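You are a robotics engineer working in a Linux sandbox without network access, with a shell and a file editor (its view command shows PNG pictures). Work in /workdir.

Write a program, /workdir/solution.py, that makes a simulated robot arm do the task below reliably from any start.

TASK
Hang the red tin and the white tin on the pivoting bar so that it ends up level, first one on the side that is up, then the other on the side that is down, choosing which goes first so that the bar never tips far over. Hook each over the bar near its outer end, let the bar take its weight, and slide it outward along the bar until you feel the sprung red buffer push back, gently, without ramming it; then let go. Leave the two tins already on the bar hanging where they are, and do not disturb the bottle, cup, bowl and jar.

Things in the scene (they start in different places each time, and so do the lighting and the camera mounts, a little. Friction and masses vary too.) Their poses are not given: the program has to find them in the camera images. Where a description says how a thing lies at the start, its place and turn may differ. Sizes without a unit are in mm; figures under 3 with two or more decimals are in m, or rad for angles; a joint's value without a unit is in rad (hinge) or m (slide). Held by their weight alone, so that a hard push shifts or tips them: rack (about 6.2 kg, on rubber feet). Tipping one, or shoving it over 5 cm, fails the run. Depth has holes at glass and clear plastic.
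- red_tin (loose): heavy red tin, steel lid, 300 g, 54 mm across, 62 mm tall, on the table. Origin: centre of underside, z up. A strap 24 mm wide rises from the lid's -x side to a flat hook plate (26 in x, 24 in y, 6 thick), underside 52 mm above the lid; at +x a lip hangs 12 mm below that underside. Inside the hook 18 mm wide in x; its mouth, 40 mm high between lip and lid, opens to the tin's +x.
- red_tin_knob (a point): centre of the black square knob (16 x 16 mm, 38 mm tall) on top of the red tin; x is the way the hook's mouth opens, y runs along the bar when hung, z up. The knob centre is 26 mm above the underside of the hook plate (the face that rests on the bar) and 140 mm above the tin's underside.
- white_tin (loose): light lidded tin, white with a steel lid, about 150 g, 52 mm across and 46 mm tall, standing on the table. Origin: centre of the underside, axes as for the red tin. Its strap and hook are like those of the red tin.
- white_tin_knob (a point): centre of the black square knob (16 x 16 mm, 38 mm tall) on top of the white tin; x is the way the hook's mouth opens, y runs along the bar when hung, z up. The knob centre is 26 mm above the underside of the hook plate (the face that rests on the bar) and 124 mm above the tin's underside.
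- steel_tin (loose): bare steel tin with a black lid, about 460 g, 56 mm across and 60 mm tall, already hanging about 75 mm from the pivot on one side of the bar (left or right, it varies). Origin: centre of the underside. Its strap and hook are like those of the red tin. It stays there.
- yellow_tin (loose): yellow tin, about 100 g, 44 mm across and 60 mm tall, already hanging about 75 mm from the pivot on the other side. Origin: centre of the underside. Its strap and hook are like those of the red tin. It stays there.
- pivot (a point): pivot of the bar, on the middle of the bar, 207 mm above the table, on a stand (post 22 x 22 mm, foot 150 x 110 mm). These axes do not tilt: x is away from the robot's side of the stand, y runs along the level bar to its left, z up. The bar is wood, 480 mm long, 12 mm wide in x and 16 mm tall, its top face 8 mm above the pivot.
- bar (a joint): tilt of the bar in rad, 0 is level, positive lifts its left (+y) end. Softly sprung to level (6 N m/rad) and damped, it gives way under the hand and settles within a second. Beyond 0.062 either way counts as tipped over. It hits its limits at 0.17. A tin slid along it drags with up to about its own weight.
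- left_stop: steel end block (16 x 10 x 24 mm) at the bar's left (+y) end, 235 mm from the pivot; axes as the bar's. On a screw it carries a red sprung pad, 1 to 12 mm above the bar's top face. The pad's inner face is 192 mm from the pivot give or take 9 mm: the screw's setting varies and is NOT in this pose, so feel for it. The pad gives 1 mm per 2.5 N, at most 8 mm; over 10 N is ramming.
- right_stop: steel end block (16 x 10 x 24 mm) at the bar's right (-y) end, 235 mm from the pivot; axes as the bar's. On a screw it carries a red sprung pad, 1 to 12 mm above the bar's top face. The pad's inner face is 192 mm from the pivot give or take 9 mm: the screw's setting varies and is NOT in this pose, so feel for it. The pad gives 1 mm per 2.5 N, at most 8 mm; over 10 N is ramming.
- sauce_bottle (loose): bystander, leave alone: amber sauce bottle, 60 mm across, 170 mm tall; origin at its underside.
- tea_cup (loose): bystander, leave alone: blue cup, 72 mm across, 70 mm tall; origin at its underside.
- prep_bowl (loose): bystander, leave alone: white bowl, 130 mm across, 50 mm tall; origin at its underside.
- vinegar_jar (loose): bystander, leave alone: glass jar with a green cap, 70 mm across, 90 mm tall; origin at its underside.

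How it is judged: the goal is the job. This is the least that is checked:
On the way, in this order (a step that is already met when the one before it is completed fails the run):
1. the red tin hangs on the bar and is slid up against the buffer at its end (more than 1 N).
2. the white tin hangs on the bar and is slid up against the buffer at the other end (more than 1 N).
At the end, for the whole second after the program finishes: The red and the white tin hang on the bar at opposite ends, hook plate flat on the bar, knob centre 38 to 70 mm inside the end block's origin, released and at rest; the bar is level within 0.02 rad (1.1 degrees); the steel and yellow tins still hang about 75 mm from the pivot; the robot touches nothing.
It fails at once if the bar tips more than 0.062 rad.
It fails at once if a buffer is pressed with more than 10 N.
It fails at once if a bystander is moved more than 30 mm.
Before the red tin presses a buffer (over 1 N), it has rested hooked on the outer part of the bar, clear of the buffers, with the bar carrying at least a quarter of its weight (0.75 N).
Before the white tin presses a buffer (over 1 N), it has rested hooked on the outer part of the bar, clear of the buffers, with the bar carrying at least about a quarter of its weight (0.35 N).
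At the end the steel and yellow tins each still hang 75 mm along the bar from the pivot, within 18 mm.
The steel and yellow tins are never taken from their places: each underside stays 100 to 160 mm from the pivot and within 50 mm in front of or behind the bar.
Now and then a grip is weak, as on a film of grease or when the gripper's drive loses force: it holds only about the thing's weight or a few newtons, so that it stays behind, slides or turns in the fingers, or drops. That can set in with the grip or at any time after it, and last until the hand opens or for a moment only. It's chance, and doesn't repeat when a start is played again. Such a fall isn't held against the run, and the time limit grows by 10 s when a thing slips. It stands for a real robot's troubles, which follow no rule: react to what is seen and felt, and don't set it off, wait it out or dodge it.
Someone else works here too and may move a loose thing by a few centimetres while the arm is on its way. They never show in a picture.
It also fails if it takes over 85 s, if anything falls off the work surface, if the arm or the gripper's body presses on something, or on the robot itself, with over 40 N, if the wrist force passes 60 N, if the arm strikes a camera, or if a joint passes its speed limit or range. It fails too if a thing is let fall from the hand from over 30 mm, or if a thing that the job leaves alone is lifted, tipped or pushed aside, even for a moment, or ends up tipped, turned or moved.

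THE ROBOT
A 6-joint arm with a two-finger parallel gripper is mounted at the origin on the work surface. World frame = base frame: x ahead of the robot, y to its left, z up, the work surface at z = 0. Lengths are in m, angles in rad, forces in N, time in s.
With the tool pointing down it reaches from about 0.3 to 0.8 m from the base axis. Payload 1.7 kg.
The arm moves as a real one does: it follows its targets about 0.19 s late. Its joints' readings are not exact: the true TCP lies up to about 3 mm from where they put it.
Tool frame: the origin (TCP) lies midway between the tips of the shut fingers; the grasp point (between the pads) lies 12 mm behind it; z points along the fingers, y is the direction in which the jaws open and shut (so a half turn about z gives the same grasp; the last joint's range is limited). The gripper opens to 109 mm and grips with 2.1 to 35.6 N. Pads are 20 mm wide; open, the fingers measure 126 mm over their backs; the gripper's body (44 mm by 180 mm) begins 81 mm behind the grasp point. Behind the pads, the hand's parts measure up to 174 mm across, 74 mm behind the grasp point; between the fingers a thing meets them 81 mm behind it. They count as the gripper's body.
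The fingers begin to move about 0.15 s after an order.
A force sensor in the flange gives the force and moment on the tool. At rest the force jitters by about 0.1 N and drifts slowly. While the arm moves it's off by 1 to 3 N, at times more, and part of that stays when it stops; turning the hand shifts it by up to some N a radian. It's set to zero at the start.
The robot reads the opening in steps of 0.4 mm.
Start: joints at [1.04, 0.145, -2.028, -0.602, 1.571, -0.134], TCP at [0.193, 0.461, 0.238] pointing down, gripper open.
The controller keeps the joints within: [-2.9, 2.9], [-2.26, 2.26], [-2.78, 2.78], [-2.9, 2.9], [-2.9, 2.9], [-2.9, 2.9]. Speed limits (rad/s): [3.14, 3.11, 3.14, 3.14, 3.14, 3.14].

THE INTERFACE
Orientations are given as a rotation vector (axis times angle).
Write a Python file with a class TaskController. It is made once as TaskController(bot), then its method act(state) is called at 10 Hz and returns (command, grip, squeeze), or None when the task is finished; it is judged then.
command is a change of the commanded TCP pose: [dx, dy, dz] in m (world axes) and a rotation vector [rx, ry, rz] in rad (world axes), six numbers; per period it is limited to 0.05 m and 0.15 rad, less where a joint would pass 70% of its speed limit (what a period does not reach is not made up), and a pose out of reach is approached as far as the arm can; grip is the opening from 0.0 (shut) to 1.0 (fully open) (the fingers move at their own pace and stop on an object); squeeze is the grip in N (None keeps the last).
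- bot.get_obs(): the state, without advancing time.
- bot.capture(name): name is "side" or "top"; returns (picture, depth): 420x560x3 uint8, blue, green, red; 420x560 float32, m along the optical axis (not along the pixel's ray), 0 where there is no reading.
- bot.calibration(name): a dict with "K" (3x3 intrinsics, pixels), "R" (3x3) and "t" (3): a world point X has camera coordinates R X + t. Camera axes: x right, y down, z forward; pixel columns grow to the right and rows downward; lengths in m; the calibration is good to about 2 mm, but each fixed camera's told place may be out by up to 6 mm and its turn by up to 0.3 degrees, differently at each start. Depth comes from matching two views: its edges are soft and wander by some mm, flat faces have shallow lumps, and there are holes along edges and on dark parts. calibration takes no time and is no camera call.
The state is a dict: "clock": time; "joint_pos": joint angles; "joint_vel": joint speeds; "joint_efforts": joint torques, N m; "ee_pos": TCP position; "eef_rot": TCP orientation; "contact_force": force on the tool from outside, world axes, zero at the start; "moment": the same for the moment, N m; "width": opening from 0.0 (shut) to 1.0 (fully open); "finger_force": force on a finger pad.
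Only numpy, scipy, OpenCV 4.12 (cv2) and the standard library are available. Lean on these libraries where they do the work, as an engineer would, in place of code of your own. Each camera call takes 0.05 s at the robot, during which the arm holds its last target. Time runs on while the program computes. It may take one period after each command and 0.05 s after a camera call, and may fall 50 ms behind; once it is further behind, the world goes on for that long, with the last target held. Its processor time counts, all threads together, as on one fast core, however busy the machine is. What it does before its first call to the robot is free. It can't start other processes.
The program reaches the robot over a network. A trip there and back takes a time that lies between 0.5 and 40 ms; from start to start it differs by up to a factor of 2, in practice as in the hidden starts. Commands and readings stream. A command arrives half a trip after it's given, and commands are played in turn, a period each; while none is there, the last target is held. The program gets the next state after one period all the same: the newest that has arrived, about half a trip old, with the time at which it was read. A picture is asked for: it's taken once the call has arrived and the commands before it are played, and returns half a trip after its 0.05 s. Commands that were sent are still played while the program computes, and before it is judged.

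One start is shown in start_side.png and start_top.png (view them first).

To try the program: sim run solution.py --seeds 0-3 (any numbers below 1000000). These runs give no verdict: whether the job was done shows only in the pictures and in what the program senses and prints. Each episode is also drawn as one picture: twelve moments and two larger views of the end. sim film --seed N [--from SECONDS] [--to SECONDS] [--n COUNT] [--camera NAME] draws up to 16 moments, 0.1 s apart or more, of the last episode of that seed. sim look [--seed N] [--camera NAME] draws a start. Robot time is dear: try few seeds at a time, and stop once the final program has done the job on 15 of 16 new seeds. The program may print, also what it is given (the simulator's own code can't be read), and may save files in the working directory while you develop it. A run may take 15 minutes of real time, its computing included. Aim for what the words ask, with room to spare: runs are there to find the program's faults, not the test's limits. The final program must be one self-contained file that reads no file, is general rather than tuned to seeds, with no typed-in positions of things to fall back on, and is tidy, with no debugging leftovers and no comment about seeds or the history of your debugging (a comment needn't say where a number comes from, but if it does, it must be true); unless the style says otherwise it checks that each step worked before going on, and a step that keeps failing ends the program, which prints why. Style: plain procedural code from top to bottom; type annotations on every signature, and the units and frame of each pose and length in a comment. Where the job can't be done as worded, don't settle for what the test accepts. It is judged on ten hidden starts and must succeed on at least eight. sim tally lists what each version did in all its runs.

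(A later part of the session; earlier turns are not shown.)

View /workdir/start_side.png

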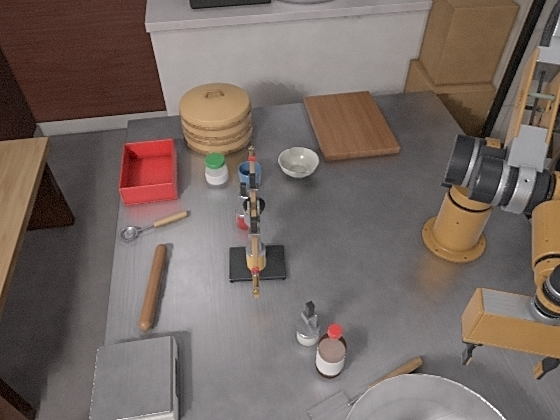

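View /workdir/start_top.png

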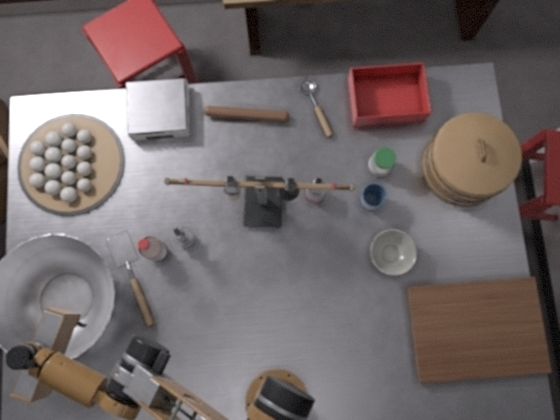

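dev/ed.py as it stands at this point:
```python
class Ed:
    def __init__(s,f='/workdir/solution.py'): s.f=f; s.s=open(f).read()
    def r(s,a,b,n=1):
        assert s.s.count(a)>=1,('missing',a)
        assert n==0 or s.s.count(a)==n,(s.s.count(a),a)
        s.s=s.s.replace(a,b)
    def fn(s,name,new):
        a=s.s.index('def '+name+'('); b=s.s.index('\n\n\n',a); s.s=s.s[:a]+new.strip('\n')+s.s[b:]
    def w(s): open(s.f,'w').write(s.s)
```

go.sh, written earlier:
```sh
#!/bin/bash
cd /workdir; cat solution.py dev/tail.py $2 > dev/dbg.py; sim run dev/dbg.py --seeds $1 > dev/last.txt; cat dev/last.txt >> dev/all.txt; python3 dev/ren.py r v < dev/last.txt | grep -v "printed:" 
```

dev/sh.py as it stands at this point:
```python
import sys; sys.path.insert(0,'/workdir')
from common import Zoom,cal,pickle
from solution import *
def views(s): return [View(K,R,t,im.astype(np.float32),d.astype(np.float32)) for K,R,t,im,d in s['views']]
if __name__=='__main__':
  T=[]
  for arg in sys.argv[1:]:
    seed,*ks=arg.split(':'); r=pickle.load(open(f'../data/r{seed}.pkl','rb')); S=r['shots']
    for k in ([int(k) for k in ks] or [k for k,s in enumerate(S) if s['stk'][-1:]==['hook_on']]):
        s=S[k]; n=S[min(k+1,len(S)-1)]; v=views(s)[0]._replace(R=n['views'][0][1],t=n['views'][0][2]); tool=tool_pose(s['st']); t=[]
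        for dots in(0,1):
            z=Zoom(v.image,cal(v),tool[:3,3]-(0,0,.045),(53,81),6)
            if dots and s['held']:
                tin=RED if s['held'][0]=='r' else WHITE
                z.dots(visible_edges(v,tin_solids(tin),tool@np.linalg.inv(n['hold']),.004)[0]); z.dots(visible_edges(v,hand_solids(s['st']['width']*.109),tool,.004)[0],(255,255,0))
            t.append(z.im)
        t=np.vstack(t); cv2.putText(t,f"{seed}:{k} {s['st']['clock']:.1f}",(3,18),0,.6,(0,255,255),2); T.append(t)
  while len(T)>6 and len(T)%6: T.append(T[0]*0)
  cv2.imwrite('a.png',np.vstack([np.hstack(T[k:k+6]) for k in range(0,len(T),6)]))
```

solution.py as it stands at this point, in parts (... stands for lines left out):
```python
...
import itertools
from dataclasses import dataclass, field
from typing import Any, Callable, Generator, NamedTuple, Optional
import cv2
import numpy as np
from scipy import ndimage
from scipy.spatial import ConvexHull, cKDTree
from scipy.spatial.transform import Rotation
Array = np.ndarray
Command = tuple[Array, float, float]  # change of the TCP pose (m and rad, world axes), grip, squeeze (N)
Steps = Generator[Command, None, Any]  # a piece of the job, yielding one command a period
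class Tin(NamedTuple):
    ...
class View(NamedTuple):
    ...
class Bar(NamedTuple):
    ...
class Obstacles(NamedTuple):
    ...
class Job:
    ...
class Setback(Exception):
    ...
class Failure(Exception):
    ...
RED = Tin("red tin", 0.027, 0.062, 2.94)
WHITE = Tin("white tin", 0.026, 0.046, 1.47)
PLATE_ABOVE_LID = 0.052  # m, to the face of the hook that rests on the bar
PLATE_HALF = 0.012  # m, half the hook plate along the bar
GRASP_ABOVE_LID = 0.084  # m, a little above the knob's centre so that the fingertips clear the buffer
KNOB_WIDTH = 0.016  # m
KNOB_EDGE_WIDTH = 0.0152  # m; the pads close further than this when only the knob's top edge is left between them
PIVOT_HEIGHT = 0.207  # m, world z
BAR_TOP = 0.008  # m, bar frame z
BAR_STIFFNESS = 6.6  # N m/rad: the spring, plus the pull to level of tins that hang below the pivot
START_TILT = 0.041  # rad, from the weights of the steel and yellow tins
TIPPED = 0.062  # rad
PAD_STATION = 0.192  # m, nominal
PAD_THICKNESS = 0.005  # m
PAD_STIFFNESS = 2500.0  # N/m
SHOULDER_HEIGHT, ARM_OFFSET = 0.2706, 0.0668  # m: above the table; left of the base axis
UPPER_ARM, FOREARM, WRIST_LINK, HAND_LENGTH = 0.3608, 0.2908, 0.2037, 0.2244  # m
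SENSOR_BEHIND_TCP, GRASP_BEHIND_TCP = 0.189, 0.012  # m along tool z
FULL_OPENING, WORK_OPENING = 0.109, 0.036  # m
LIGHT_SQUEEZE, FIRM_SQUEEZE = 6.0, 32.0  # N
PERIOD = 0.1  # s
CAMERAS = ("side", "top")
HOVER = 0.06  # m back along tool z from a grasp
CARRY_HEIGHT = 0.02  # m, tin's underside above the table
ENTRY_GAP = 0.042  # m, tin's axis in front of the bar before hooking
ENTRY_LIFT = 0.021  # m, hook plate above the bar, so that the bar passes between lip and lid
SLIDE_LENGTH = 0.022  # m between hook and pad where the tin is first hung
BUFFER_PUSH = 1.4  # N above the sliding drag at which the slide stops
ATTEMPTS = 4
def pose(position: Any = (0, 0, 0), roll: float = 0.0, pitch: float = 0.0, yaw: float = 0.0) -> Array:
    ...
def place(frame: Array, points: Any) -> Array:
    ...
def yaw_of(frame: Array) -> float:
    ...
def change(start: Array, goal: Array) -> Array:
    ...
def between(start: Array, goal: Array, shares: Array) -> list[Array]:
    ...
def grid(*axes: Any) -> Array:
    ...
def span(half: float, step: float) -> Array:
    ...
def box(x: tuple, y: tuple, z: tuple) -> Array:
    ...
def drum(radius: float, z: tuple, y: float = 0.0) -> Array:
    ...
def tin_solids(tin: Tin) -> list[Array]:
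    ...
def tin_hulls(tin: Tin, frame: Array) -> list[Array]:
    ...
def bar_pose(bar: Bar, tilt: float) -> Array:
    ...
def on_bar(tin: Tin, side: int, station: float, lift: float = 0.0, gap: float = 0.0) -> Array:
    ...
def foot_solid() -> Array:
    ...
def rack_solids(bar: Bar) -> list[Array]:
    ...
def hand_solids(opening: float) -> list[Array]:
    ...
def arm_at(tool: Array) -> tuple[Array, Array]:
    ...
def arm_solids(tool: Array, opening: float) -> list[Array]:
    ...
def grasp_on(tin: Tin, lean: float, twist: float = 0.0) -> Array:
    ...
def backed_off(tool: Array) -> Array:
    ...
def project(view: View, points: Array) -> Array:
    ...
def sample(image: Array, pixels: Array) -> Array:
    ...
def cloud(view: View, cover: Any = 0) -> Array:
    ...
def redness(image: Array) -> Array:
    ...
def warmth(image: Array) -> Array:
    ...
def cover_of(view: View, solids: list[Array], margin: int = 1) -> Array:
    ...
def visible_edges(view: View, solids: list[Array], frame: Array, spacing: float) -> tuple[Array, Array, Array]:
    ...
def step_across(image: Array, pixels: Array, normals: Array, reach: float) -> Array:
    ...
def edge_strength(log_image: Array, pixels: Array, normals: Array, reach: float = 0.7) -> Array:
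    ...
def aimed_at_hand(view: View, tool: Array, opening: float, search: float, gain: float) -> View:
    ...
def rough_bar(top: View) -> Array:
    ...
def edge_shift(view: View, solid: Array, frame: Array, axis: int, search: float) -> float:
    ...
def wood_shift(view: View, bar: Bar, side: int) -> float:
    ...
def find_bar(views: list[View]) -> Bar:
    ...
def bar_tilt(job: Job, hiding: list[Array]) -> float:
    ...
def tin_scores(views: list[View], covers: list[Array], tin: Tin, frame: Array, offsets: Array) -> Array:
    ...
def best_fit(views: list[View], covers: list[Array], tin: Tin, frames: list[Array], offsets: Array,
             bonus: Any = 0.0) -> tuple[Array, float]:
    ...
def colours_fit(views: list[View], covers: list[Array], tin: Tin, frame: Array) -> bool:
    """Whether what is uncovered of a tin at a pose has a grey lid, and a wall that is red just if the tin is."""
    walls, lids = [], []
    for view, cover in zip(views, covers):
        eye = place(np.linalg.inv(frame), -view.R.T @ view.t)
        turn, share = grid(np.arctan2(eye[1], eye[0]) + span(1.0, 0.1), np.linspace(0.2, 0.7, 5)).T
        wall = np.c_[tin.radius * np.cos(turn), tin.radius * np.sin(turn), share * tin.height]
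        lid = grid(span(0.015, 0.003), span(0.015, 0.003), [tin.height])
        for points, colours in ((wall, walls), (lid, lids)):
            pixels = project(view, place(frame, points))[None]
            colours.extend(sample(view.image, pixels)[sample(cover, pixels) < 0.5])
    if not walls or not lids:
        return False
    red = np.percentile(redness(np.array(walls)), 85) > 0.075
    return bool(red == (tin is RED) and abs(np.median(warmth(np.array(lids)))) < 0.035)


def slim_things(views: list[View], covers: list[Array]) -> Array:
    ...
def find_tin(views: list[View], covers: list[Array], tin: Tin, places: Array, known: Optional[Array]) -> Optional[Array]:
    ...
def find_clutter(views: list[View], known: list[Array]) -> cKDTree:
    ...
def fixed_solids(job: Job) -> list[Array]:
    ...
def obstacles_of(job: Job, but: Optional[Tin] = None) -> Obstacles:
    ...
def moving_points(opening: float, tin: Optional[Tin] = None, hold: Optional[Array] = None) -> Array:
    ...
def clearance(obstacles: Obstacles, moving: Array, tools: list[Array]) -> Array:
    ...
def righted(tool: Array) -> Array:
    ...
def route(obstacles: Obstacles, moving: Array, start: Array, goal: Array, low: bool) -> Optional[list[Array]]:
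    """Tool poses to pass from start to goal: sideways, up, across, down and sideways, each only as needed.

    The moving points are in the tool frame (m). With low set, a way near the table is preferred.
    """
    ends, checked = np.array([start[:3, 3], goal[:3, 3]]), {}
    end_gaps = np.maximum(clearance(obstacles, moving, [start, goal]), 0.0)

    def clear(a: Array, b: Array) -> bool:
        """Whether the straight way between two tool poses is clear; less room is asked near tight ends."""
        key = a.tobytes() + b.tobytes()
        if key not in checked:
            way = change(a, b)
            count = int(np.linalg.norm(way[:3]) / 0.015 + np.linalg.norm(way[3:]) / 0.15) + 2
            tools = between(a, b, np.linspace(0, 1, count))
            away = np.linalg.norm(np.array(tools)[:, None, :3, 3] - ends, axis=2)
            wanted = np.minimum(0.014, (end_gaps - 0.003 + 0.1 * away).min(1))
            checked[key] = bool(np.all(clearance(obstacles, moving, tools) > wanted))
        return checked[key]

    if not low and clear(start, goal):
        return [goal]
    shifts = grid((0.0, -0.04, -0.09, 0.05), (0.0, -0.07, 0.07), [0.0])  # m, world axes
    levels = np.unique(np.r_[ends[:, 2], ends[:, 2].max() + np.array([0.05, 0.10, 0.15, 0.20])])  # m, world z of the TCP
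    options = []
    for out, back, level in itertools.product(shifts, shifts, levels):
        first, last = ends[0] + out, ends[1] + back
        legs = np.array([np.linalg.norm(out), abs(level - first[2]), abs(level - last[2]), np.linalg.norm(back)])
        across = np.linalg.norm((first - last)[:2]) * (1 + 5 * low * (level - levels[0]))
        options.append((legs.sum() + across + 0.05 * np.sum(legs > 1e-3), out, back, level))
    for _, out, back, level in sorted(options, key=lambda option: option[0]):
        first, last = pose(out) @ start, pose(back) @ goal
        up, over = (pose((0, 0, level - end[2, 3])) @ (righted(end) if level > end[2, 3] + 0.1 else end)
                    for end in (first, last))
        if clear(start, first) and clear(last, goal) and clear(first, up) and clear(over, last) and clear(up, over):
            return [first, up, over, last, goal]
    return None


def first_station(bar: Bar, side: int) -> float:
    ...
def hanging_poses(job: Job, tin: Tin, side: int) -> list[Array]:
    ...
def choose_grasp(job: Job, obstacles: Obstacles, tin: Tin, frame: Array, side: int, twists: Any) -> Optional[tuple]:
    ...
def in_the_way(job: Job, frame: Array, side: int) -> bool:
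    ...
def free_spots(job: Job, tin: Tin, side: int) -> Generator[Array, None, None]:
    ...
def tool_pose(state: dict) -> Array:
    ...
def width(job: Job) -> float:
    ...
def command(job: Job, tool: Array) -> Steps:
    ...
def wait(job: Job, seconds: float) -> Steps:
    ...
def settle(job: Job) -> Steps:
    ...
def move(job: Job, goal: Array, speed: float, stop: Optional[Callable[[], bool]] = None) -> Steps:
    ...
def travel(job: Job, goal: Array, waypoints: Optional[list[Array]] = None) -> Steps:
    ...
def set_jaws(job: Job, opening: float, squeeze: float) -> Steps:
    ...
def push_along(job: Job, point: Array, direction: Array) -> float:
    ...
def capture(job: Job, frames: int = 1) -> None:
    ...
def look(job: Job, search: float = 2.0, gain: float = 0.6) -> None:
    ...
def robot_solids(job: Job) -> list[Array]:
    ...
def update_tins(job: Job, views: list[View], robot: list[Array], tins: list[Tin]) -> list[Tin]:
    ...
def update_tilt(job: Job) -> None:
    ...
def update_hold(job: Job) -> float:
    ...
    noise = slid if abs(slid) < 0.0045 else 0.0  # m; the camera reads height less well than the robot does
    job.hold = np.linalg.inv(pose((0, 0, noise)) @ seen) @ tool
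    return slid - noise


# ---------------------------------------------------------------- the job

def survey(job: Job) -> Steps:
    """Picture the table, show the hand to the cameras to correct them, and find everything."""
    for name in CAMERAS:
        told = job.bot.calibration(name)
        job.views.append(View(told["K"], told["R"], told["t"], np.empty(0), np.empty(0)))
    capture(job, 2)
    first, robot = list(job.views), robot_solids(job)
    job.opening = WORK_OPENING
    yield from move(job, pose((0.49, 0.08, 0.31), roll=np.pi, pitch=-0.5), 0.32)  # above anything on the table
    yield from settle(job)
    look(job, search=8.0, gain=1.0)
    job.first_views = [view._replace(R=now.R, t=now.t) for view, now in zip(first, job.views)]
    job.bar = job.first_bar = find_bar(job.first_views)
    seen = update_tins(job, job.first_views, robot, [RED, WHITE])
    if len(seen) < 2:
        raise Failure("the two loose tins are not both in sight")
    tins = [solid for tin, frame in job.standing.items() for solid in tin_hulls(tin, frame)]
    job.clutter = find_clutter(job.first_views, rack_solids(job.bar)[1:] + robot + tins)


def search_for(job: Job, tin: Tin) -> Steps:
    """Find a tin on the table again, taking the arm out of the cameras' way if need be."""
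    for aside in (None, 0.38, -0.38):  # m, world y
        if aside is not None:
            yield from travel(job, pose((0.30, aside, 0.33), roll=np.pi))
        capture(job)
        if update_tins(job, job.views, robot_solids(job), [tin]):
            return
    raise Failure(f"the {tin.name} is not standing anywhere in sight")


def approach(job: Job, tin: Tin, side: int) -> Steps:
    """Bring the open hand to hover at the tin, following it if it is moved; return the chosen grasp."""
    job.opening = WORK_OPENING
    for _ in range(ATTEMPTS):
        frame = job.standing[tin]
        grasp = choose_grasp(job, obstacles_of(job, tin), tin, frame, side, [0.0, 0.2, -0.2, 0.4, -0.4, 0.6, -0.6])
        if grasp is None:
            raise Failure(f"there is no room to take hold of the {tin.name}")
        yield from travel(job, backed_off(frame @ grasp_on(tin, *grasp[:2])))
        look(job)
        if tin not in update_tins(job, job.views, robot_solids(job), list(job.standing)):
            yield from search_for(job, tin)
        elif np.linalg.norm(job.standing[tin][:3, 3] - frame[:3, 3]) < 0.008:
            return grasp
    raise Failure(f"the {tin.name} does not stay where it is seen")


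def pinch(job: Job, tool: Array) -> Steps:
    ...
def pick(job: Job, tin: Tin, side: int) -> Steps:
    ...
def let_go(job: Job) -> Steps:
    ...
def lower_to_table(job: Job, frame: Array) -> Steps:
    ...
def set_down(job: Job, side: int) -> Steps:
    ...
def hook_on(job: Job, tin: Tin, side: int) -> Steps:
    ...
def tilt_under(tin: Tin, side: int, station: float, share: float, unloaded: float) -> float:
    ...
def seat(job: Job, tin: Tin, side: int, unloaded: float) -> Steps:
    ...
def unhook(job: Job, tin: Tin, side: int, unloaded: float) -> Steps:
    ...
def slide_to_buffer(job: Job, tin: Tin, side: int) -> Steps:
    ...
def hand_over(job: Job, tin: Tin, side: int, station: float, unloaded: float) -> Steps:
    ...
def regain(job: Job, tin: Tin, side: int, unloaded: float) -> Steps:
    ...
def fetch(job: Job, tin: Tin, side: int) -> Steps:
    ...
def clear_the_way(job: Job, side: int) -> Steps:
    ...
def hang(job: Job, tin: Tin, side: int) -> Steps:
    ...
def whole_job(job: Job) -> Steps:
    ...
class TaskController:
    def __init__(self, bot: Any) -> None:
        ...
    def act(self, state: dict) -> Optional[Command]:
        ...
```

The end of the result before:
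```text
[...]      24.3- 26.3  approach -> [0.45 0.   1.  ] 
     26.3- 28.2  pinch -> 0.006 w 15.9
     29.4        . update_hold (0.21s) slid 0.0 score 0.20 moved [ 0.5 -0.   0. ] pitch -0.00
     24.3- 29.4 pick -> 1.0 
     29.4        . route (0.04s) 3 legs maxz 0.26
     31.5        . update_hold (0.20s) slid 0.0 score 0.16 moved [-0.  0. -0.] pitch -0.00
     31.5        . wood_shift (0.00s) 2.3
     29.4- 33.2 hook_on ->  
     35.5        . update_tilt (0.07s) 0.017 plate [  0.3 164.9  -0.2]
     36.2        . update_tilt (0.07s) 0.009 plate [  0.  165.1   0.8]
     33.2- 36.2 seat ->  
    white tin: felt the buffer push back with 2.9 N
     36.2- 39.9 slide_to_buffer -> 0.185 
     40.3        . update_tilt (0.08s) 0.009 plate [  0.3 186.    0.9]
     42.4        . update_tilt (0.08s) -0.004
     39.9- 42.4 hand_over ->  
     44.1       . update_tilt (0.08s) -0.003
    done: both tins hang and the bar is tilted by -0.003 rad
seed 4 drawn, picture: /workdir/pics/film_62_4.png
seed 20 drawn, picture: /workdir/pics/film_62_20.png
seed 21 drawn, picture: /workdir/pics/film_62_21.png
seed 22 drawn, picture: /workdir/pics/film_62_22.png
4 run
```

```bash
cd /workdir/dev; cat > rj.py <<'E'
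from sh import *
import time
np.set_printoptions(precision=3,suppress=True,linewidth=200)
def rjob(seed,k=None):
    r=pickle.load(open(f'../data/r{seed}.pkl','rb')); S=r['shots']; s=S[1 if k is None else k]
    job=Job(None,s['st'],tool_pose(s['st']),.036,6); job.first_views=[v._replace(R=R,t=t) for v,(R,t) in zip(views(S[0]),r['first'])]
    job.first_bar=Bar(*r['first_bar']); job.bar=Bar(*s['bar']) if s['bar'] else job.first_bar; job.views=views(s)
    job.r0=arm_solids(tool_pose(S[0]['st']),.109); job.S=S; job.log=r['log']
    T={t.name:t for t in(RED,WHITE)}
    if len(S)>2:
        job.clutter=find_clutter(job.first_views,rack_solids(job.first_bar)[1:]+job.r0+[q for n,f in S[2]['standing'].items() for q in tin_hulls(T[n],f)])
    job.standing={T[n]:f for n,f in s['standing'].items()}; job.hold=s['hold']; job.held=T.get(s['held'])
    return job
E
cat > t10.py <<'E'
from rj import *
job=rjob(21); V=job.first_views; C=[cover_of(v,fixed_solids(job)[1:]+job.r0) for v in V]
for p in slim_things(V,C):
    f,s=best_fit(V,C,WHITE,[pose(p)],grid(span(.012,.002),span(.012,.002),[0])); print(p,f[:2,3],s,colours_fit(V,C,WHITE,f))
cv2.imwrite('a.png',cv2.resize(np.hstack([v.image*(1-.4*c[...,None]) for v,c in zip(V,C)]),None,fx=1.7,fy=1.7))
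job=rjob(4,-1); job.hung[RED]=on_bar(RED,1,.183); tin=WHITE; ob=obstacles_of(job); mv=moving_points(.016,tin,job.hold); s=job.target
fr=next(free_spots(job,tin,-1)); g=pose((0,0,.01))@fr@job.hold; print(fr[:3,3],s[:3,3],s[:3,2])
W=[s,pose((.05,0,0))@s,pose((.05,0,.25))@righted(s),pose((0,0,.25))@righted(g),g]
for a,b in zip(W,W[1:]): print(clearance(ob,mv,between(a,b,np.linspace(0,1,10))),arm_at(b)[1],b[:3,3])
E
python3 t10.py
```

View /workdir/dev/a.png

```text
[0.487 0.248 0.   ] [0.487 0.246] 0.1439588114130344 False
[ 0.468 -0.082  0.   ] [ 0.47  -0.082] 0.19256043564426442 False
[ 0.592 -0.392  0.   ] [ 0.604 -0.396] 0.03351675374618429 True
[ 0.497 -0.342  0.   ] [ 0.495 -0.344] 0.08297022852404365 False
[0.372 0.418 0.   ] [0.36  0.422] 0.008942458955504053 True
[0.242 0.433 0.   ] [0.244 0.443] 0.0042329753301420265 True
[ 0.427 -0.024  0.   ] [ 0.592 -0.039  0.14 ] [-0.425  0.086 -0.901]
[0.022 0.026 0.027 0.029 0.032 0.035 0.035 0.035 0.035 0.035] [-0.17   0.855 -0.985  0.179] [ 0.642 -0.039  0.14 ]
[0.035 0.035 0.035 0.035 0.035 0.035 0.035 0.035 0.035 0.035] [-0.165  0.414 -1.111  0.046] [ 0.642 -0.039  0.39 ]
[0.035 0.035 0.035 0.033 0.032 0.03  0.034 0.035 0.035 0.035] [-0.208 -0.213 -1.849 -0.065] [ 0.422 -0.021  0.38 ]
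[0.035 0.035 0.035 0.035 0.035 0.035 0.035 0.035 0.032 0.022] [-0.266  0.305 -2.008 -0.306] [ 0.422 -0.021  0.13 ]
[ WARN:0@0.899] global loadsave.cpp:1063 imwrite_ Unsupported depth image for selected encoder is fallbacked to CV_8U.
```

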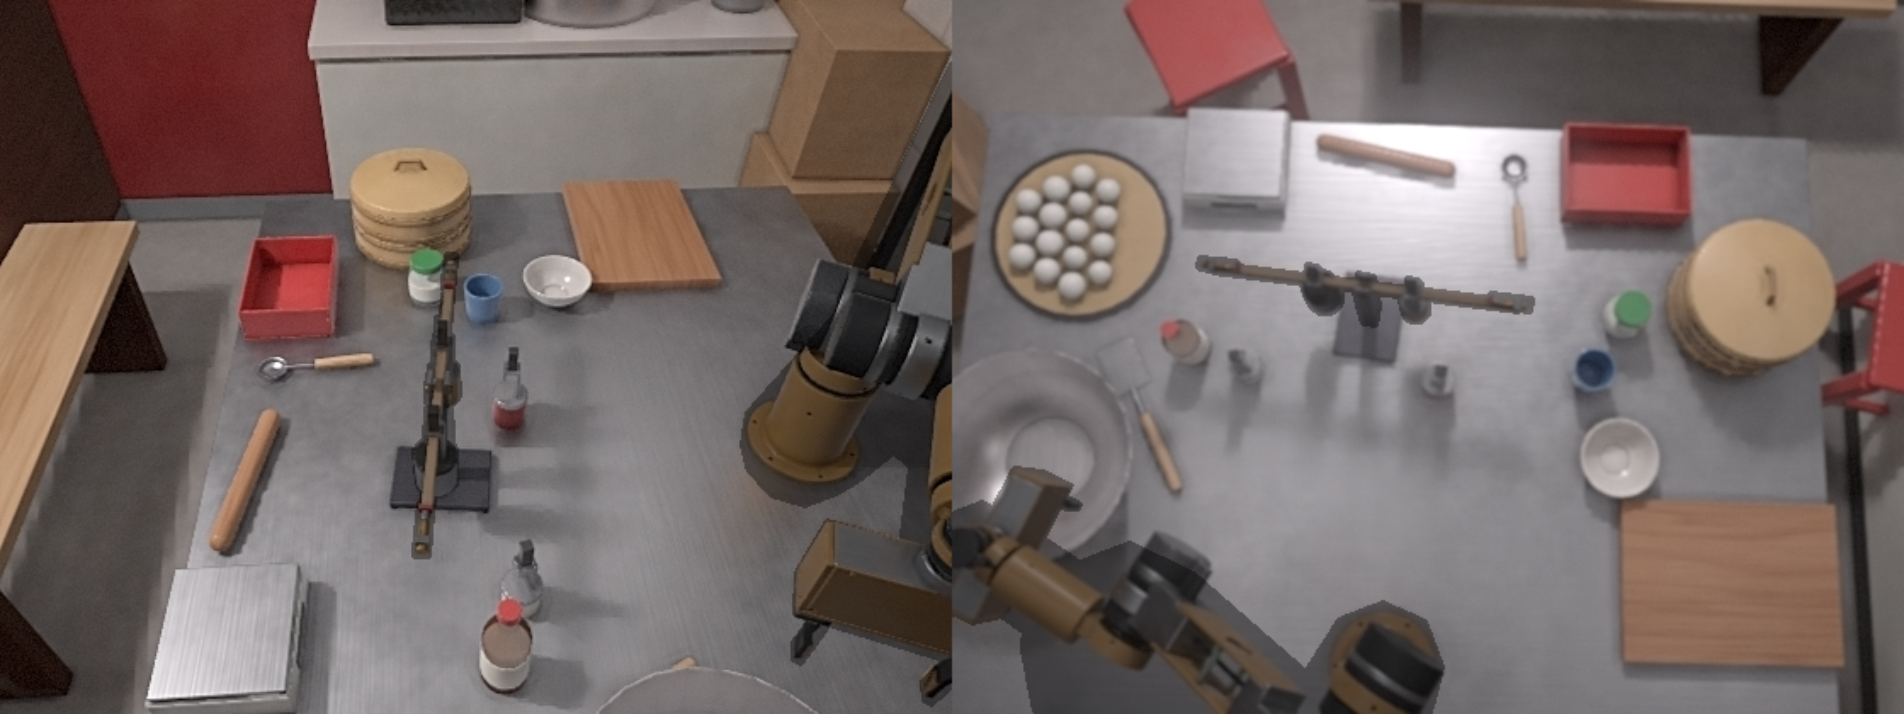

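```bash
cd /workdir/dev; python3 - <<'E'
from ed import Ed
e=Ed()
e.r('''        for points, colours in ((wall, walls), (lid, lids)):
            pixels = project(view, place(frame, points))[None]
            colours.extend(sample(view.image, pixels)[sample(cover, pixels) < 0.5])
''','''        wall, lid = place(frame, wall)[None], place(frame, lid)[None]
        wall_pixels, lid_pixels = project(view, wall), project(view, lid)
        foremost = sample(view.depth, wall_pixels) > wall @ view.R[2] + view.t[2] - 0.06  # nothing stands before it
        walls.extend(sample(view.image, wall_pixels)[foremost & (sample(cover, wall_pixels) < 0.5)])
        lids.extend(sample(view.image, lid_pixels)[sample(cover, lid_pixels) < 0.5])
''')
e.r("    levels = np.unique(np.r_[ends[:, 2], ends[:, 2].max() + np.array([0.05, 0.10, 0.15, 0.20])])  # m, world z of the TCP\n",
"    levels = np.arange(0.21, 0.47, 0.05)  # m, world z of the TCP\n    levels = np.unique(np.r_[ends[:, 2], levels[levels > ends[:, 2].min()]])\n")
e.r('''            checked[key] = bool(np.all(clearance(obstacles, moving, tools) > wanted))
''','''            checked[key] = all(np.all(clearance(obstacles, moving, tools[part]) > wanted[part])
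                               for part in (slice(1, None, 5), slice(None)))  # a few poses first, to fail fast
''')
e.r("    yield from move(job, pose((0.49, 0.08, 0.31), roll=np.pi, pitch=-0.5), 0.32)  # above anything on the table\n","    yield from move(job, lookouts()[0], 0.32)\n")
e.r("def survey(",'''def lookouts() -> list[Array]:
    """Tool poses above anything on the table: in plain view of both cameras, and out of the way on either side."""
    return [pose((0.49, 0.08, 0.31), roll=np.pi, pitch=-0.5), pose((0.32, 0.36, 0.31), roll=np.pi),
            pose((0.32, -0.36, 0.31), roll=np.pi)]


def survey(''')
e.fn('search_for','''
def search_for(job: Job, tin: Tin) -> Steps:
    """Find a tin near where it should stand, taking the arm out of the top camera's way if need be."""
    capture(job)
    if update_tins(job, job.views, robot_solids(job), [tin]):
        return
    pixel = project(job.views[1], job.standing[tin][None, None, :3, 3])
    for tool in sorted(lookouts(), key=lambda tool: np.linalg.norm(change(job.target, tool)[:3])):
        if not sample(cover_of(job.views[1], arm_solids(tool, job.opening), 15), pixel).any():
            yield from travel(job, tool)
            capture(job)
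            if update_tins(job, job.views, robot_solids(job), [tin]):
                return
    raise Failure(f"the {tin.name} is not standing anywhere in sight")
''')
e.r('''    job.opening = WORK_OPENING
    for _ in range(ATTEMPTS):
        frame = job.standing[tin]''','''    job.opening, confirmed = WORK_OPENING, False
    for _ in range(ATTEMPTS):
        frame = job.standing[tin]''')
e.r('''        if tin not in update_tins(job, job.views, robot_solids(job), list(job.standing)):
            yield from search_for(job, tin)
        elif np.linalg.norm(job.standing[tin][:3, 3] - frame[:3, 3]) < 0.008:
            return grasp
''','''        seen = tin in update_tins(job, job.views, robot_solids(job), list(job.standing))
        if not seen and not confirmed:  # it is gone, or hidden by the hand and the rack
            yield from search_for(job, tin)
            confirmed = True
        elif np.linalg.norm(job.standing[tin][:3, 3] - frame[:3, 3]) < 0.008:
            return grasp
''')
e.w()
E
cat > t11.py <<'E'
from rj import *
job=rjob(21); print(update_tins(job,job.first_views,job.r0,[RED,WHITE]))
E
python3 t11.py; OMP_NUM_THREADS=1 python3 off.py | grep -cE "tin"; ./go.sh 4,21,23-28 | grep -vE "wood_shift|drawn|update_tilt.*plate|seat ->|slide_to|hook_on ->|survey ->"
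```

```text
[Tin(name='red tin', radius=0.027, height=0.062, weight=2.94), Tin(name='white tin', radius=0.026, height=0.046, weight=1.47)]
40
seed 4: ran (60.54 s, 2.16 s of it while the program computed)
  peaks (forces smoothed over 0.04 s; joint_speed as a share of its limit): {'wrist_N': 4.23, 'joint_speed': 0.41}
      2.8        . find_bar (0.08s) [ 0.5865  0.1086 -0.1139  0.041 ][0.1948 0.1963]
      2.8        . update_tins (1.24s) red tin [0.4475 0.0688] 7 white tin [ 0.5955 -0.0438] 11
      5.1         . update_tins (0.21s) red tin [0.4475 0.0698] 7 white tin [ 0.5955 -0.0438] 11
      2.8-  5.1  approach -> [0.3 0.  1. ] 
      5.1-  7.1  pinch -> 0.006 w 15.9
      8.4        . update_hold (0.23s) slid 0.0 score 0.17 moved [-1.5 -0.  -0. ] pitch 0.00
      2.8-  8.4 pick -> 1.0 
      8.4        . route (0.08s) 4 legs maxz 0.26
     11.3        . update_hold (0.19s) slid -5.0 score 0.16 moved [-1.2  0.   5. ] pitch 0.00
    red tin: felt the buffer push back with 2.6 N
     24.8        . update_tilt (0.06s) -0.044
     21.9- 24.8 hand_over ->  
     24.8         . route (0.04s) 3 legs maxz 0.29
     27.8         . update_tins (0.11s) white tin [ 0.5975 -0.0398] 11
     24.8- 27.8  approach -> [-0.45 -0.2   0.  ] 
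     27.8- 29.5  pinch -> 0.247 w 19.2
     30.7        . update_hold (0.22s) slid 0.0 score 0.20 moved [ 2.8 -0.  -0. ] pitch 0.00
     24.8- 30.7 pick -> 0.0 
     30.7        . route (0.58s) 4 legs maxz 0.41
     30.7- 37.9 set_down ->  
     40.4         . update_tins (0.15s) white tin [ 0.4456 -0.0596] -7
     37.9- 40.4  approach -> [0.3 0.  1. ] 
     40.4- 42.4  pinch -> 0.03 w 16.3
     43.6        . update_hold (0.17s) slid 0.0 score 0.16 moved [0.2 0.  0. ] pitch -0.00
     37.9- 43.6 pick -> 1.0 
     43.6        . route (0.04s) 3 legs maxz 0.26
     45.7        . update_hold (0.18s) slid 0.0 score 0.18 moved [ 1.  -0.1 -0. ] pitch -0.00
    white tin: felt the buffer push back with 2.9 N
     57.5        . update_tilt (0.05s) -0.002
     55.1- 57.5 hand_over ->  
     59.1       . update_tilt (0.06s) -0.002
    done: both tins hang and the bar is tilted by -0.002 rad
seed 21: ran (46.78 s, 1.55 s of it while the program computed)
  peaks (forces smoothed over 0.04 s; joint_speed as a share of its limit): {'wrist_N': 4.15, 'joint_speed': 0.29}
      2.8        . find_bar (0.09s) [ 0.585   0.0384 -0.11   -0.041 ][0.1954 0.1899]
      2.8        . update_tins (1.25s) red tin [ 0.4692 -0.0815] -9 white tin [0.4865 0.2455] 11
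      5.5         . update_tins (0.20s) red tin [ 0.4692 -0.0805] -9 white tin [0.4865 0.2445] 11
      2.8-  5.5  approach -> [0.45 0.   1.  ] 
      5.5-  7.5  pinch -> 0.006 w 15.9
      8.8        . update_hold (0.23s) slid 0.0 score 0.20 moved [0.5 0.  0. ] pitch -0.00
      2.8-  8.8 pick -> 1.0 
      8.8        . route (0.04s) 3 legs maxz 0.26
     11.1        . update_hold (0.19s) slid 0.0 score 0.17 moved [2.  0.1 0. ] pitch 0.00
    red tin: felt the buffer push back with 2.6 N
     25.4        . update_tilt (0.07s) 0.038
     22.6- 25.4 hand_over ->  
     27.6         . update_tins (0.11s) white tin [0.4865 0.2465] 11
     25.4- 27.6  approach -> [0.45 0.   1.  ] 
     27.6- 29.4  pinch -> 0.03 w 16.3
     30.7        . update_hold (0.19s) slid 5.0 score 0.15 moved [ 0.  0. -5.] pitch 0.00
     25.4- 30.7 pick -> 1.0 
     30.7        . route (0.05s) 3 legs maxz 0.26
     32.7        . update_hold (0.21s) slid 0.0 score 0.18 moved [ 1.5  0.  -0. ] pitch 0.00
    white tin: felt the buffer push back with 2.6 N
     43.8        . update_tilt (0.08s) 0.000
     41.2- 43.8 hand_over ->  
     45.4       . update_tilt (0.08s) -0.001
    done: both tins hang and the bar is tilted by -0.001 rad
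seed 23: stopped at 69.95 s: the program stopped with an error, or used up its computing time (69.95 s, 2.54 s of it while the program computed)
  peaks (forces smoothed over 0.04 s; joint_speed as a share of its limit): {'wrist_N': 7.14, 'joint_speed': 0.28}; upsets: ['red_tin was moved 27 mm at 4.0 s']
    Traceback (most recent call last):
      File "/workdir/dev/dbg.py", line 1253, in act
        _pk.dump(dict(log=_LOG,shots=_SH,first_bar=j.first_bar and tuple(j.first_bar),first=[(v.R,v.t) for v in j.first_views]),open(nm,'wb'))
        ~~~~~~~~^^^^^^^^^^^^^^^^^^^^^^^^^^^^^^^^^^^^^^^^^^^^^^^^^^^^^^^^^^^^^^^^^^^^^^^^^^^^^^^^^^^^^^^^^^^^^^^^^^^^^^^^^^^^^^^^^^^^^^^^^^^^^^
    OSError: [Errno 27] File too large
      2.8        . find_bar (0.06s) [ 0.6134 -0.0785 -0.1026  0.041 ][0.1976 0.1941]
      2.8        . update_tins (0.95s) red tin [0.5428 0.1342] 14 white tin [ 0.4365 -0.1108] -11
      5.2         . update_tins (0.98s) red tin [0.5625 0.1515] 16 white tin [ 0.4308 -0.1112] -9
      6.8         . update_tins (0.18s) red tin [0.5635 0.1515] 16 white tin [ 0.4318 -0.1122] -9
      2.8-  6.8  approach -> [0.45 0.   1.  ] 
      6.8-  8.7  pinch -> 0.006 w 15.9
     10.0        . update_hold (0.19s) slid 0.0 score 0.16 moved [-2.5 -0.  -0. ] pitch -0.00
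      2.8- 10.0 pick -> 1.0 
     10.0        . route (0.04s) 3 legs maxz 0.26
     12.4        . update_hold (0.21s) slid 0.0 score 0.21 moved [-0.5  0.  -0. ] pitch -0.00
     15.5        . update_hold (0.21s) slid 0.0 score 0.21 moved [-1.   0.1 -0. ] pitch -0.00
    red tin: the hook did not seat on the bar
     17.2        . route (0.04s) 3 legs maxz 0.27
     17.2- 20.8 set_down ->  
     21.5         . update_tins (0.18s) white tin [ 0.4318 -0.1132] -9 red tin [0.5905 0.0915] -6
     20.8- 21.5  approach -> [0.45 0.   1.  ] 
     21.5- 23.4  pinch -> 0.006 w 15.9
     24.8        . update_hold (0.20s) slid 5.0 score 0.16 moved [ 0.5 -0.  -5. ] pitch -0.00
     20.8- 24.8 pick -> 1.0 
     24.8        . route (0.02s) 3 legs maxz 0.26
     26.4        . update_hold (0.19s) slid 0.0 score 0.20 moved [-0.8  0.1 -0. ] pitch 0.00
    red tin: felt the buffer push back with 2.8 N
     40.6        . update_tilt (0.07s) -0.043
     37.8- 40.6 hand_over ->  
     42.5         . update_tins (0.15s) white tin [ 0.4348 -0.1142] -9
     40.6- 42.5  approach -> [0.3 0.  1. ] 
     42.5- 44.5  pinch -> 0.079 w 17.0
     45.8        . update_hold (0.20s) slid 17.8 score 0.15 moved [ -1.8  -0.  -18. ] pitch -0.06
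    white tin: the white tin did not come up with the hand
     49.0        . update_tilt (0.06s) -0.042
     49.1         . update_tins (0.13s) white tin [ 0.4338 -0.1152] -9
     49.0- 49.1  search_for ->  
     47.3- 49.1 regain -> 0.0 
     49.8         . update_tins (0.13s) white tin [ 0.4338 -0.1152] -9
     49.1- 49.8  approach -> [0.3 0.  1. ] 
     49.8- 51.8  pinch -> 0.006 w 15.9
     53.0        . update_hold (0.20s) slid 0.0 score 0.17 moved [-0.7 -0.  -0. ] pitch 0.00
     49.1- 53.0 pick -> 1.0 
     53.0        . route (0.04s) 3 legs maxz 0.26
     55.8        . update_hold (0.22s) slid 0.0 score 0.19 moved [ 1.5 -0.  -0. ] pitch 0.00
    white tin: felt the buffer push back with 2.8 N
     68.3        . update_tilt (0.06s) -0.004
     65.8- 68.3 hand_over ->  
     69.9       . update_tilt (0.07s) -0.004
    done: both tins hang and the bar is tilted by -0.004 rad
seed 24: stopped at 56.50 s: the program stopped with an error, or used up its computing time (56.5 s, 2.43 s of it while the program computed)
  peaks (forces smoothed over 0.04 s; joint_speed as a share of its limit): {'wrist_N': 4.16, 'joint_speed': 0.34}; upsets: ['red_tin was moved 35 mm at 4.3 s']
    Traceback (most recent call last):
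      File "/workdir/dev/dbg.py", line 1253, in act
        _pk.dump(dict(log=_LOG,shots=_SH,first_bar=j.first_bar and tuple(j.first_bar),first=[(v.R,v.t) for v in j.first_views]),open(nm,'wb'))
        ~~~~~~~~^^^^^^^^^^^^^^^^^^^^^^^^^^^^^^^^^^^^^^^^^^^^^^^^^^^^^^^^^^^^^^^^^^^^^^^^^^^^^^^^^^^^^^^^^^^^^^^^^^^^^^^^^^^^^^^^^^^^^^^^^^^^^^
    OSError: [Errno 27] File too large
      2.8        . find_bar (0.06s) [0.5827 0.0707 0.0038 0.041 ][0.2   0.197]
      2.8        . update_tins (1.25s) red tin [0.4438 0.0585] -16 white tin [ 0.5338 -0.1608] -5
      5.4         . update_tins (0.61s) red tin [0.4138 0.0462] -16 white tin [ 0.5348 -0.1598] -5
      7.1         . update_tins (0.18s) red tin [0.4128 0.0452] -16 white tin [ 0.5338 -0.1598] -5
      2.8-  7.1  approach -> [0.15 0.   1.  ] 
      7.1-  9.1  pinch -> 0.054 w 16.6
     10.2        . update_hold (0.25s) slid 19.0 score 0.15 moved [ -4.   0. -19.] pitch -0.00
    red tin: the red tin did not come up with the hand
     13.4        . update_tilt (0.07s) 0.041
     13.5         . update_tins (0.14s) red tin [0.4118 0.0492] -16
     13.4- 13.5  search_for ->  
     11.8- 13.5 regain -> 0.0 
     14.2         . update_tins (0.57s) white tin [ 0.5328 -0.1608] -5 red tin [0.4095 0.0435] -16
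     13.5- 14.2  approach -> [0.15 0.   1.  ] 
     14.2- 16.4  pinch -> 0.006 w 15.9
     17.6        . update_hold (0.20s) slid 0.0 score 0.14 moved [-0.8 -0.  -0. ] pitch -0.00
     13.5- 17.6 pick -> 1.0 
     17.6        . route (0.08s) 4 legs maxz 0.26
     20.5        . update_hold (0.18s) slid 0.0 score 0.21 moved [ 1. -0. -0.] pitch -0.00
    red tin: felt the buffer push back with 2.4 N
     35.4        . update_tilt (0.07s) -0.042
     32.6- 35.4 hand_over ->  
     35.4         . route (0.04s) 3 legs maxz 0.29
     38.7         . update_tins (0.14s) white tin [ 0.5338 -0.1598] -5
     35.4- 38.7  approach -> [0.45 0.   1.  ] 
     38.7- 40.6  pinch -> 0.03 w 16.3
     41.8        . update_hold (0.19s) slid 0.0 score 0.21 moved [-0.5  0.  -0. ] pitch 0.00
     35.4- 41.8 pick -> 1.0 
     41.8        . route (0.04s) 3 legs maxz 0.26
     43.9        . update_hold (0.20s) slid 0.0 score 0.16 moved [ 1. -0. -0.] pitch 0.00
    white tin: felt the buffer push back with 2.8 N
     54.9        . update_tilt (0.07s) -0.007
     52.2- 54.9 hand_over ->  
     56.5       . update_tilt (0.06s) -0.007
    done: both tins hang and the bar is tilted by -0.007 rad
seed 25: ran (52.4 s, 2.31 s of it while the program computed)
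  peaks (forces smoothed over 0.04 s; joint_speed as a share of its limit): {'wrist_N': 4.15, 'joint_speed': 0.3}
      2.8        . find_bar (0.08s) [ 0.6439  0.0103 -0.032   0.041 ][0.1951 0.2021]
      2.8        . update_tins (1.26s) red tin [0.4978 0.0442] -9 white tin [ 0.5825 -0.2125] -2
      6.0         . update_tins (0.18s) red tin [0.4978 0.0452] -9 white tin [ 0.5815 -0.2155] -2
      2.8-  6.0  approach -> [0.45 0.   1.  ] 
      6.0-  8.1  pinch -> 0.104 w 17.4
      8.5-  9.8  pinch -> 0.03 w 16.3
     10.8        . update_hold (0.20s) slid 0.0 score 0.15 moved [ 0.2 -0.   0. ] pitch 0.00
      2.8- 10.8 pick -> 1.0 
     10.8        . route (0.04s) 3 legs maxz 0.26
     13.1        . update_hold (0.16s) slid 6.0 score 0.20 moved [-0.3  0.  -6. ] pitch 0.00
    red tin: felt the buffer push back with 2.9 N
     28.4        . update_tilt (0.07s) -0.040
     25.6- 28.4 hand_over ->  
     28.4         . route (0.06s) 3 legs maxz 0.28
     31.6         . update_tins (0.14s) white tin [ 0.5805 -0.2145] -2
     28.4- 31.6  approach -> [0.45 0.   1.  ] 
     31.6- 33.5  pinch -> 0.03 w 16.3
     34.7        . update_hold (0.20s) slid 0.0 score 0.19 moved [-0.3  0.  -0. ] pitch -0.00
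     28.4- 34.7 pick -> 1.0 
     34.7        . route (0.04s) 3 legs maxz 0.26
     36.7        . update_hold (0.20s) slid 0.0 score 0.22 moved [-1.5 -0.  -0. ] pitch 0.00
    white tin: felt the buffer push back with 2.8 N
     49.4        . update_tilt (0.07s) -0.001
     46.7- 49.4 hand_over ->  
     51.0       . update_tilt (0.07s) -0.001
    done: both tins hang and the bar is tilted by -0.001 rad
seed 26: ran (46.6 s, 1.54 s of it while the program computed)
  peaks (forces smoothed over 0.04 s; joint_speed as a share of its limit): {'wrist_N': 4.28, 'joint_speed': 0.36}
      2.8        . find_bar (0.06s) [ 0.6555  0.0879  0.0611 -0.041 ][0.1982 0.1882]
      2.8        . update_tins (1.32s) red tin [ 0.4325 -0.0518] 16 white tin [0.4642 0.0815] 0
      5.4         . update_tins (0.25s) red tin [ 0.4325 -0.0488] 16 white tin [0.4632 0.0815] 0
      2.8-  5.4  approach -> [0.3 0.  1. ] 
      5.4-  7.5  pinch -> 0.006 w 15.9
      8.7        . update_hold (0.14s) slid 0.0 score 0.16 moved [-0.5  0.   0. ] pitch -0.00
      2.8-  8.7 pick -> 1.0 
      8.7        . route (0.04s) 3 legs maxz 0.26
     11.1        . update_hold (0.19s) slid 0.0 score 0.19 moved [-3.  -0.1 -0. ] pitch -0.00
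    red tin: felt the buffer push back with 2.5 N
     24.6        . update_tilt (0.07s) 0.042
     22.1- 24.6 hand_over ->  
     26.6         . update_tins (0.12s) white tin [0.4642 0.0815] 0
     24.6- 26.6  approach -> [0.3 0.  1. ] 
     26.6- 28.6  pinch -> 0.006 w 15.9
     29.8        . update_hold (0.15s) slid 5.0 score 0.18 moved [ 0.7  0.  -5. ] pitch -0.00
     24.6- 29.8 pick -> 1.0 
     29.8        . route (0.03s) 3 legs maxz 0.26
     32.3        . update_hold (0.21s) slid 0.0 score 0.19 moved [-0.5  0.  -0. ] pitch -0.00
    white tin: felt the buffer push back with 2.5 N
     43.6        . update_tilt (0.08s) -0.001
     40.9- 43.6 hand_over ->  
     45.2       . update_tilt (0.07s) -0.001
    done: both tins hang and the bar is tilted by -0.001 rad
seed 27: ran (59.33 s, 2.11 s of it while the program computed)
  peaks (forces smoothed over 0.04 s; joint_speed as a share of its limit): {'wrist_N': 4.27, 'joint_speed': 0.37}; upsets: ['red_tin was moved 32 mm at 4.3 s']
      2.8        . find_bar (0.06s) [ 0.5651 -0.1085 -0.0532  0.041 ][0.1852 0.1867]
      2.8        . update_tins (1.23s) red tin [0.5685 0.1865] 30 white tin [0.4898 0.0278] -7
      5.4         . update_tins (0.36s) red tin [0.5412 0.2052] 34 white tin [0.4888 0.0278] -7
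      2.8-  5.4  approach -> [0.45 0.   1.  ] 
      5.4-  7.6  pinch -> 0.131 w 17.7
      8.0-  9.3  pinch -> 0.03 w 16.3
     10.5        . update_hold (0.14s) slid 0.0 score 0.21 moved [1.7 0.  0. ] pitch -0.00
      2.8- 10.5 pick -> 1.0 
     10.5        . route (0.02s) 3 legs maxz 0.14
     10.5- 13.4 set_down ->  
     15.2         . update_tins (0.21s) red tin [0.5412 0.2052] 34 white tin [0.4787 0.0174] -3
     13.4- 15.2  approach -> [0.9 0.  1. ] 
     15.2- 17.2  pinch -> 0.104 w 17.4
     17.6- 18.9  pinch -> 0.006 w 15.9
     20.0        . update_hold (0.19s) slid 0.0 score 0.19 moved [ 2. -0.  0.] pitch -0.00
     13.4- 20.0 pick -> 1.0 
     20.0        . route (0.05s) 3 legs maxz 0.27
     22.4        . update_hold (0.13s) slid 0.0 score 0.26 moved [ 0.2 -0.  -0. ] pitch 0.00
    red tin: felt the buffer push back with 3.0 N
     36.6        . update_tilt (0.07s) -0.033
     33.9- 36.6 hand_over ->  
     38.2         . update_tins (0.14s) white tin [0.4777 0.0184] -3
     36.6- 38.2  approach -> [0.45 0.   1.  ] 
     38.2- 40.2  pinch -> 0.006 w 15.9
     41.4        . update_hold (0.22s) slid 0.0 score 0.23 moved [ 0.8 -0.   0. ] pitch -0.00
     36.6- 41.4 pick -> 1.0 
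     41.4        . route (0.13s) 5 legs maxz 0.26
     45.0        . update_hold (0.18s) slid 0.0 score 0.21 moved [ 1.8 -0.  -0. ] pitch -0.00
    white tin: felt the buffer push back with 2.8 N
     56.3        . update_tilt (0.07s) 0.000
     53.8- 56.3 hand_over ->  
     58.0       . update_tilt (0.07s) 0.000
    done: both tins hang and the bar is tilted by 0.000 rad
seed 28: ran (51.45 s, 1.82 s of it while the program computed)
  peaks (forces smoothed over 0.04 s; joint_speed as a share of its limit): {'wrist_N': 6.68, 'joint_speed': 0.37}
      2.8        . find_bar (0.07s) [ 0.6369  0.0349 -0.1224  0.041 ][0.1905 0.1985]
      2.8        . update_tins (1.21s) red tin [ 0.5718 -0.1108] -5 white tin [0.5515 0.1582] -23
      5.5         . update_tins (0.17s) red tin [ 0.5698 -0.1108] -5 white tin [0.5495 0.1602] -23
      2.8-  5.5  approach -> [0.45 0.   1.  ] 
      5.5-  7.4  pinch -> 0.03 w 16.3
      8.5        . update_hold (0.13s) slid 0.0 score 0.18 moved [-1. -0.  0.] pitch -0.00
      2.8-  8.5 pick -> 1.0 
      8.5        . route (0.40s) 5 legs maxz 0.31
     13.3        . update_hold (0.16s) slid 0.0 score 0.23 moved [-5.1 -0.2 -0.2] pitch -0.06
    red tin: felt the buffer push back with 2.1 N
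     27.2        . update_tilt (0.07s) -0.036
     24.2- 27.2 hand_over ->  
     27.2         . route (0.03s) 3 legs maxz 0.29
     29.7         . update_tins (0.11s) white tin [0.5515 0.1592] -23
     27.2- 29.7  approach -> [0.45 0.   1.  ] 
     29.7- 31.6  pinch -> 0.03 w 16.3
     32.9        . update_hold (0.19s) slid 0.0 score 0.21 moved [-4.8  0.  -0.2] pitch -0.06
     27.2- 32.9 pick -> 1.0 
     32.9        . route (0.17s) 4 legs maxz 0.26
     36.7        . update_hold (0.14s) slid 0.0 score 0.20 moved [ 1.  0. -0.] pitch -0.00
    white tin: felt the buffer push back with 2.7 N
     48.4        . update_tilt (0.07s) 0.004
     45.9- 48.4 hand_over ->  
     50.1       . update_tilt (0.08s) 0.004
    done: both tins hang and the bar is tilted by 0.004 rad
8 run
```

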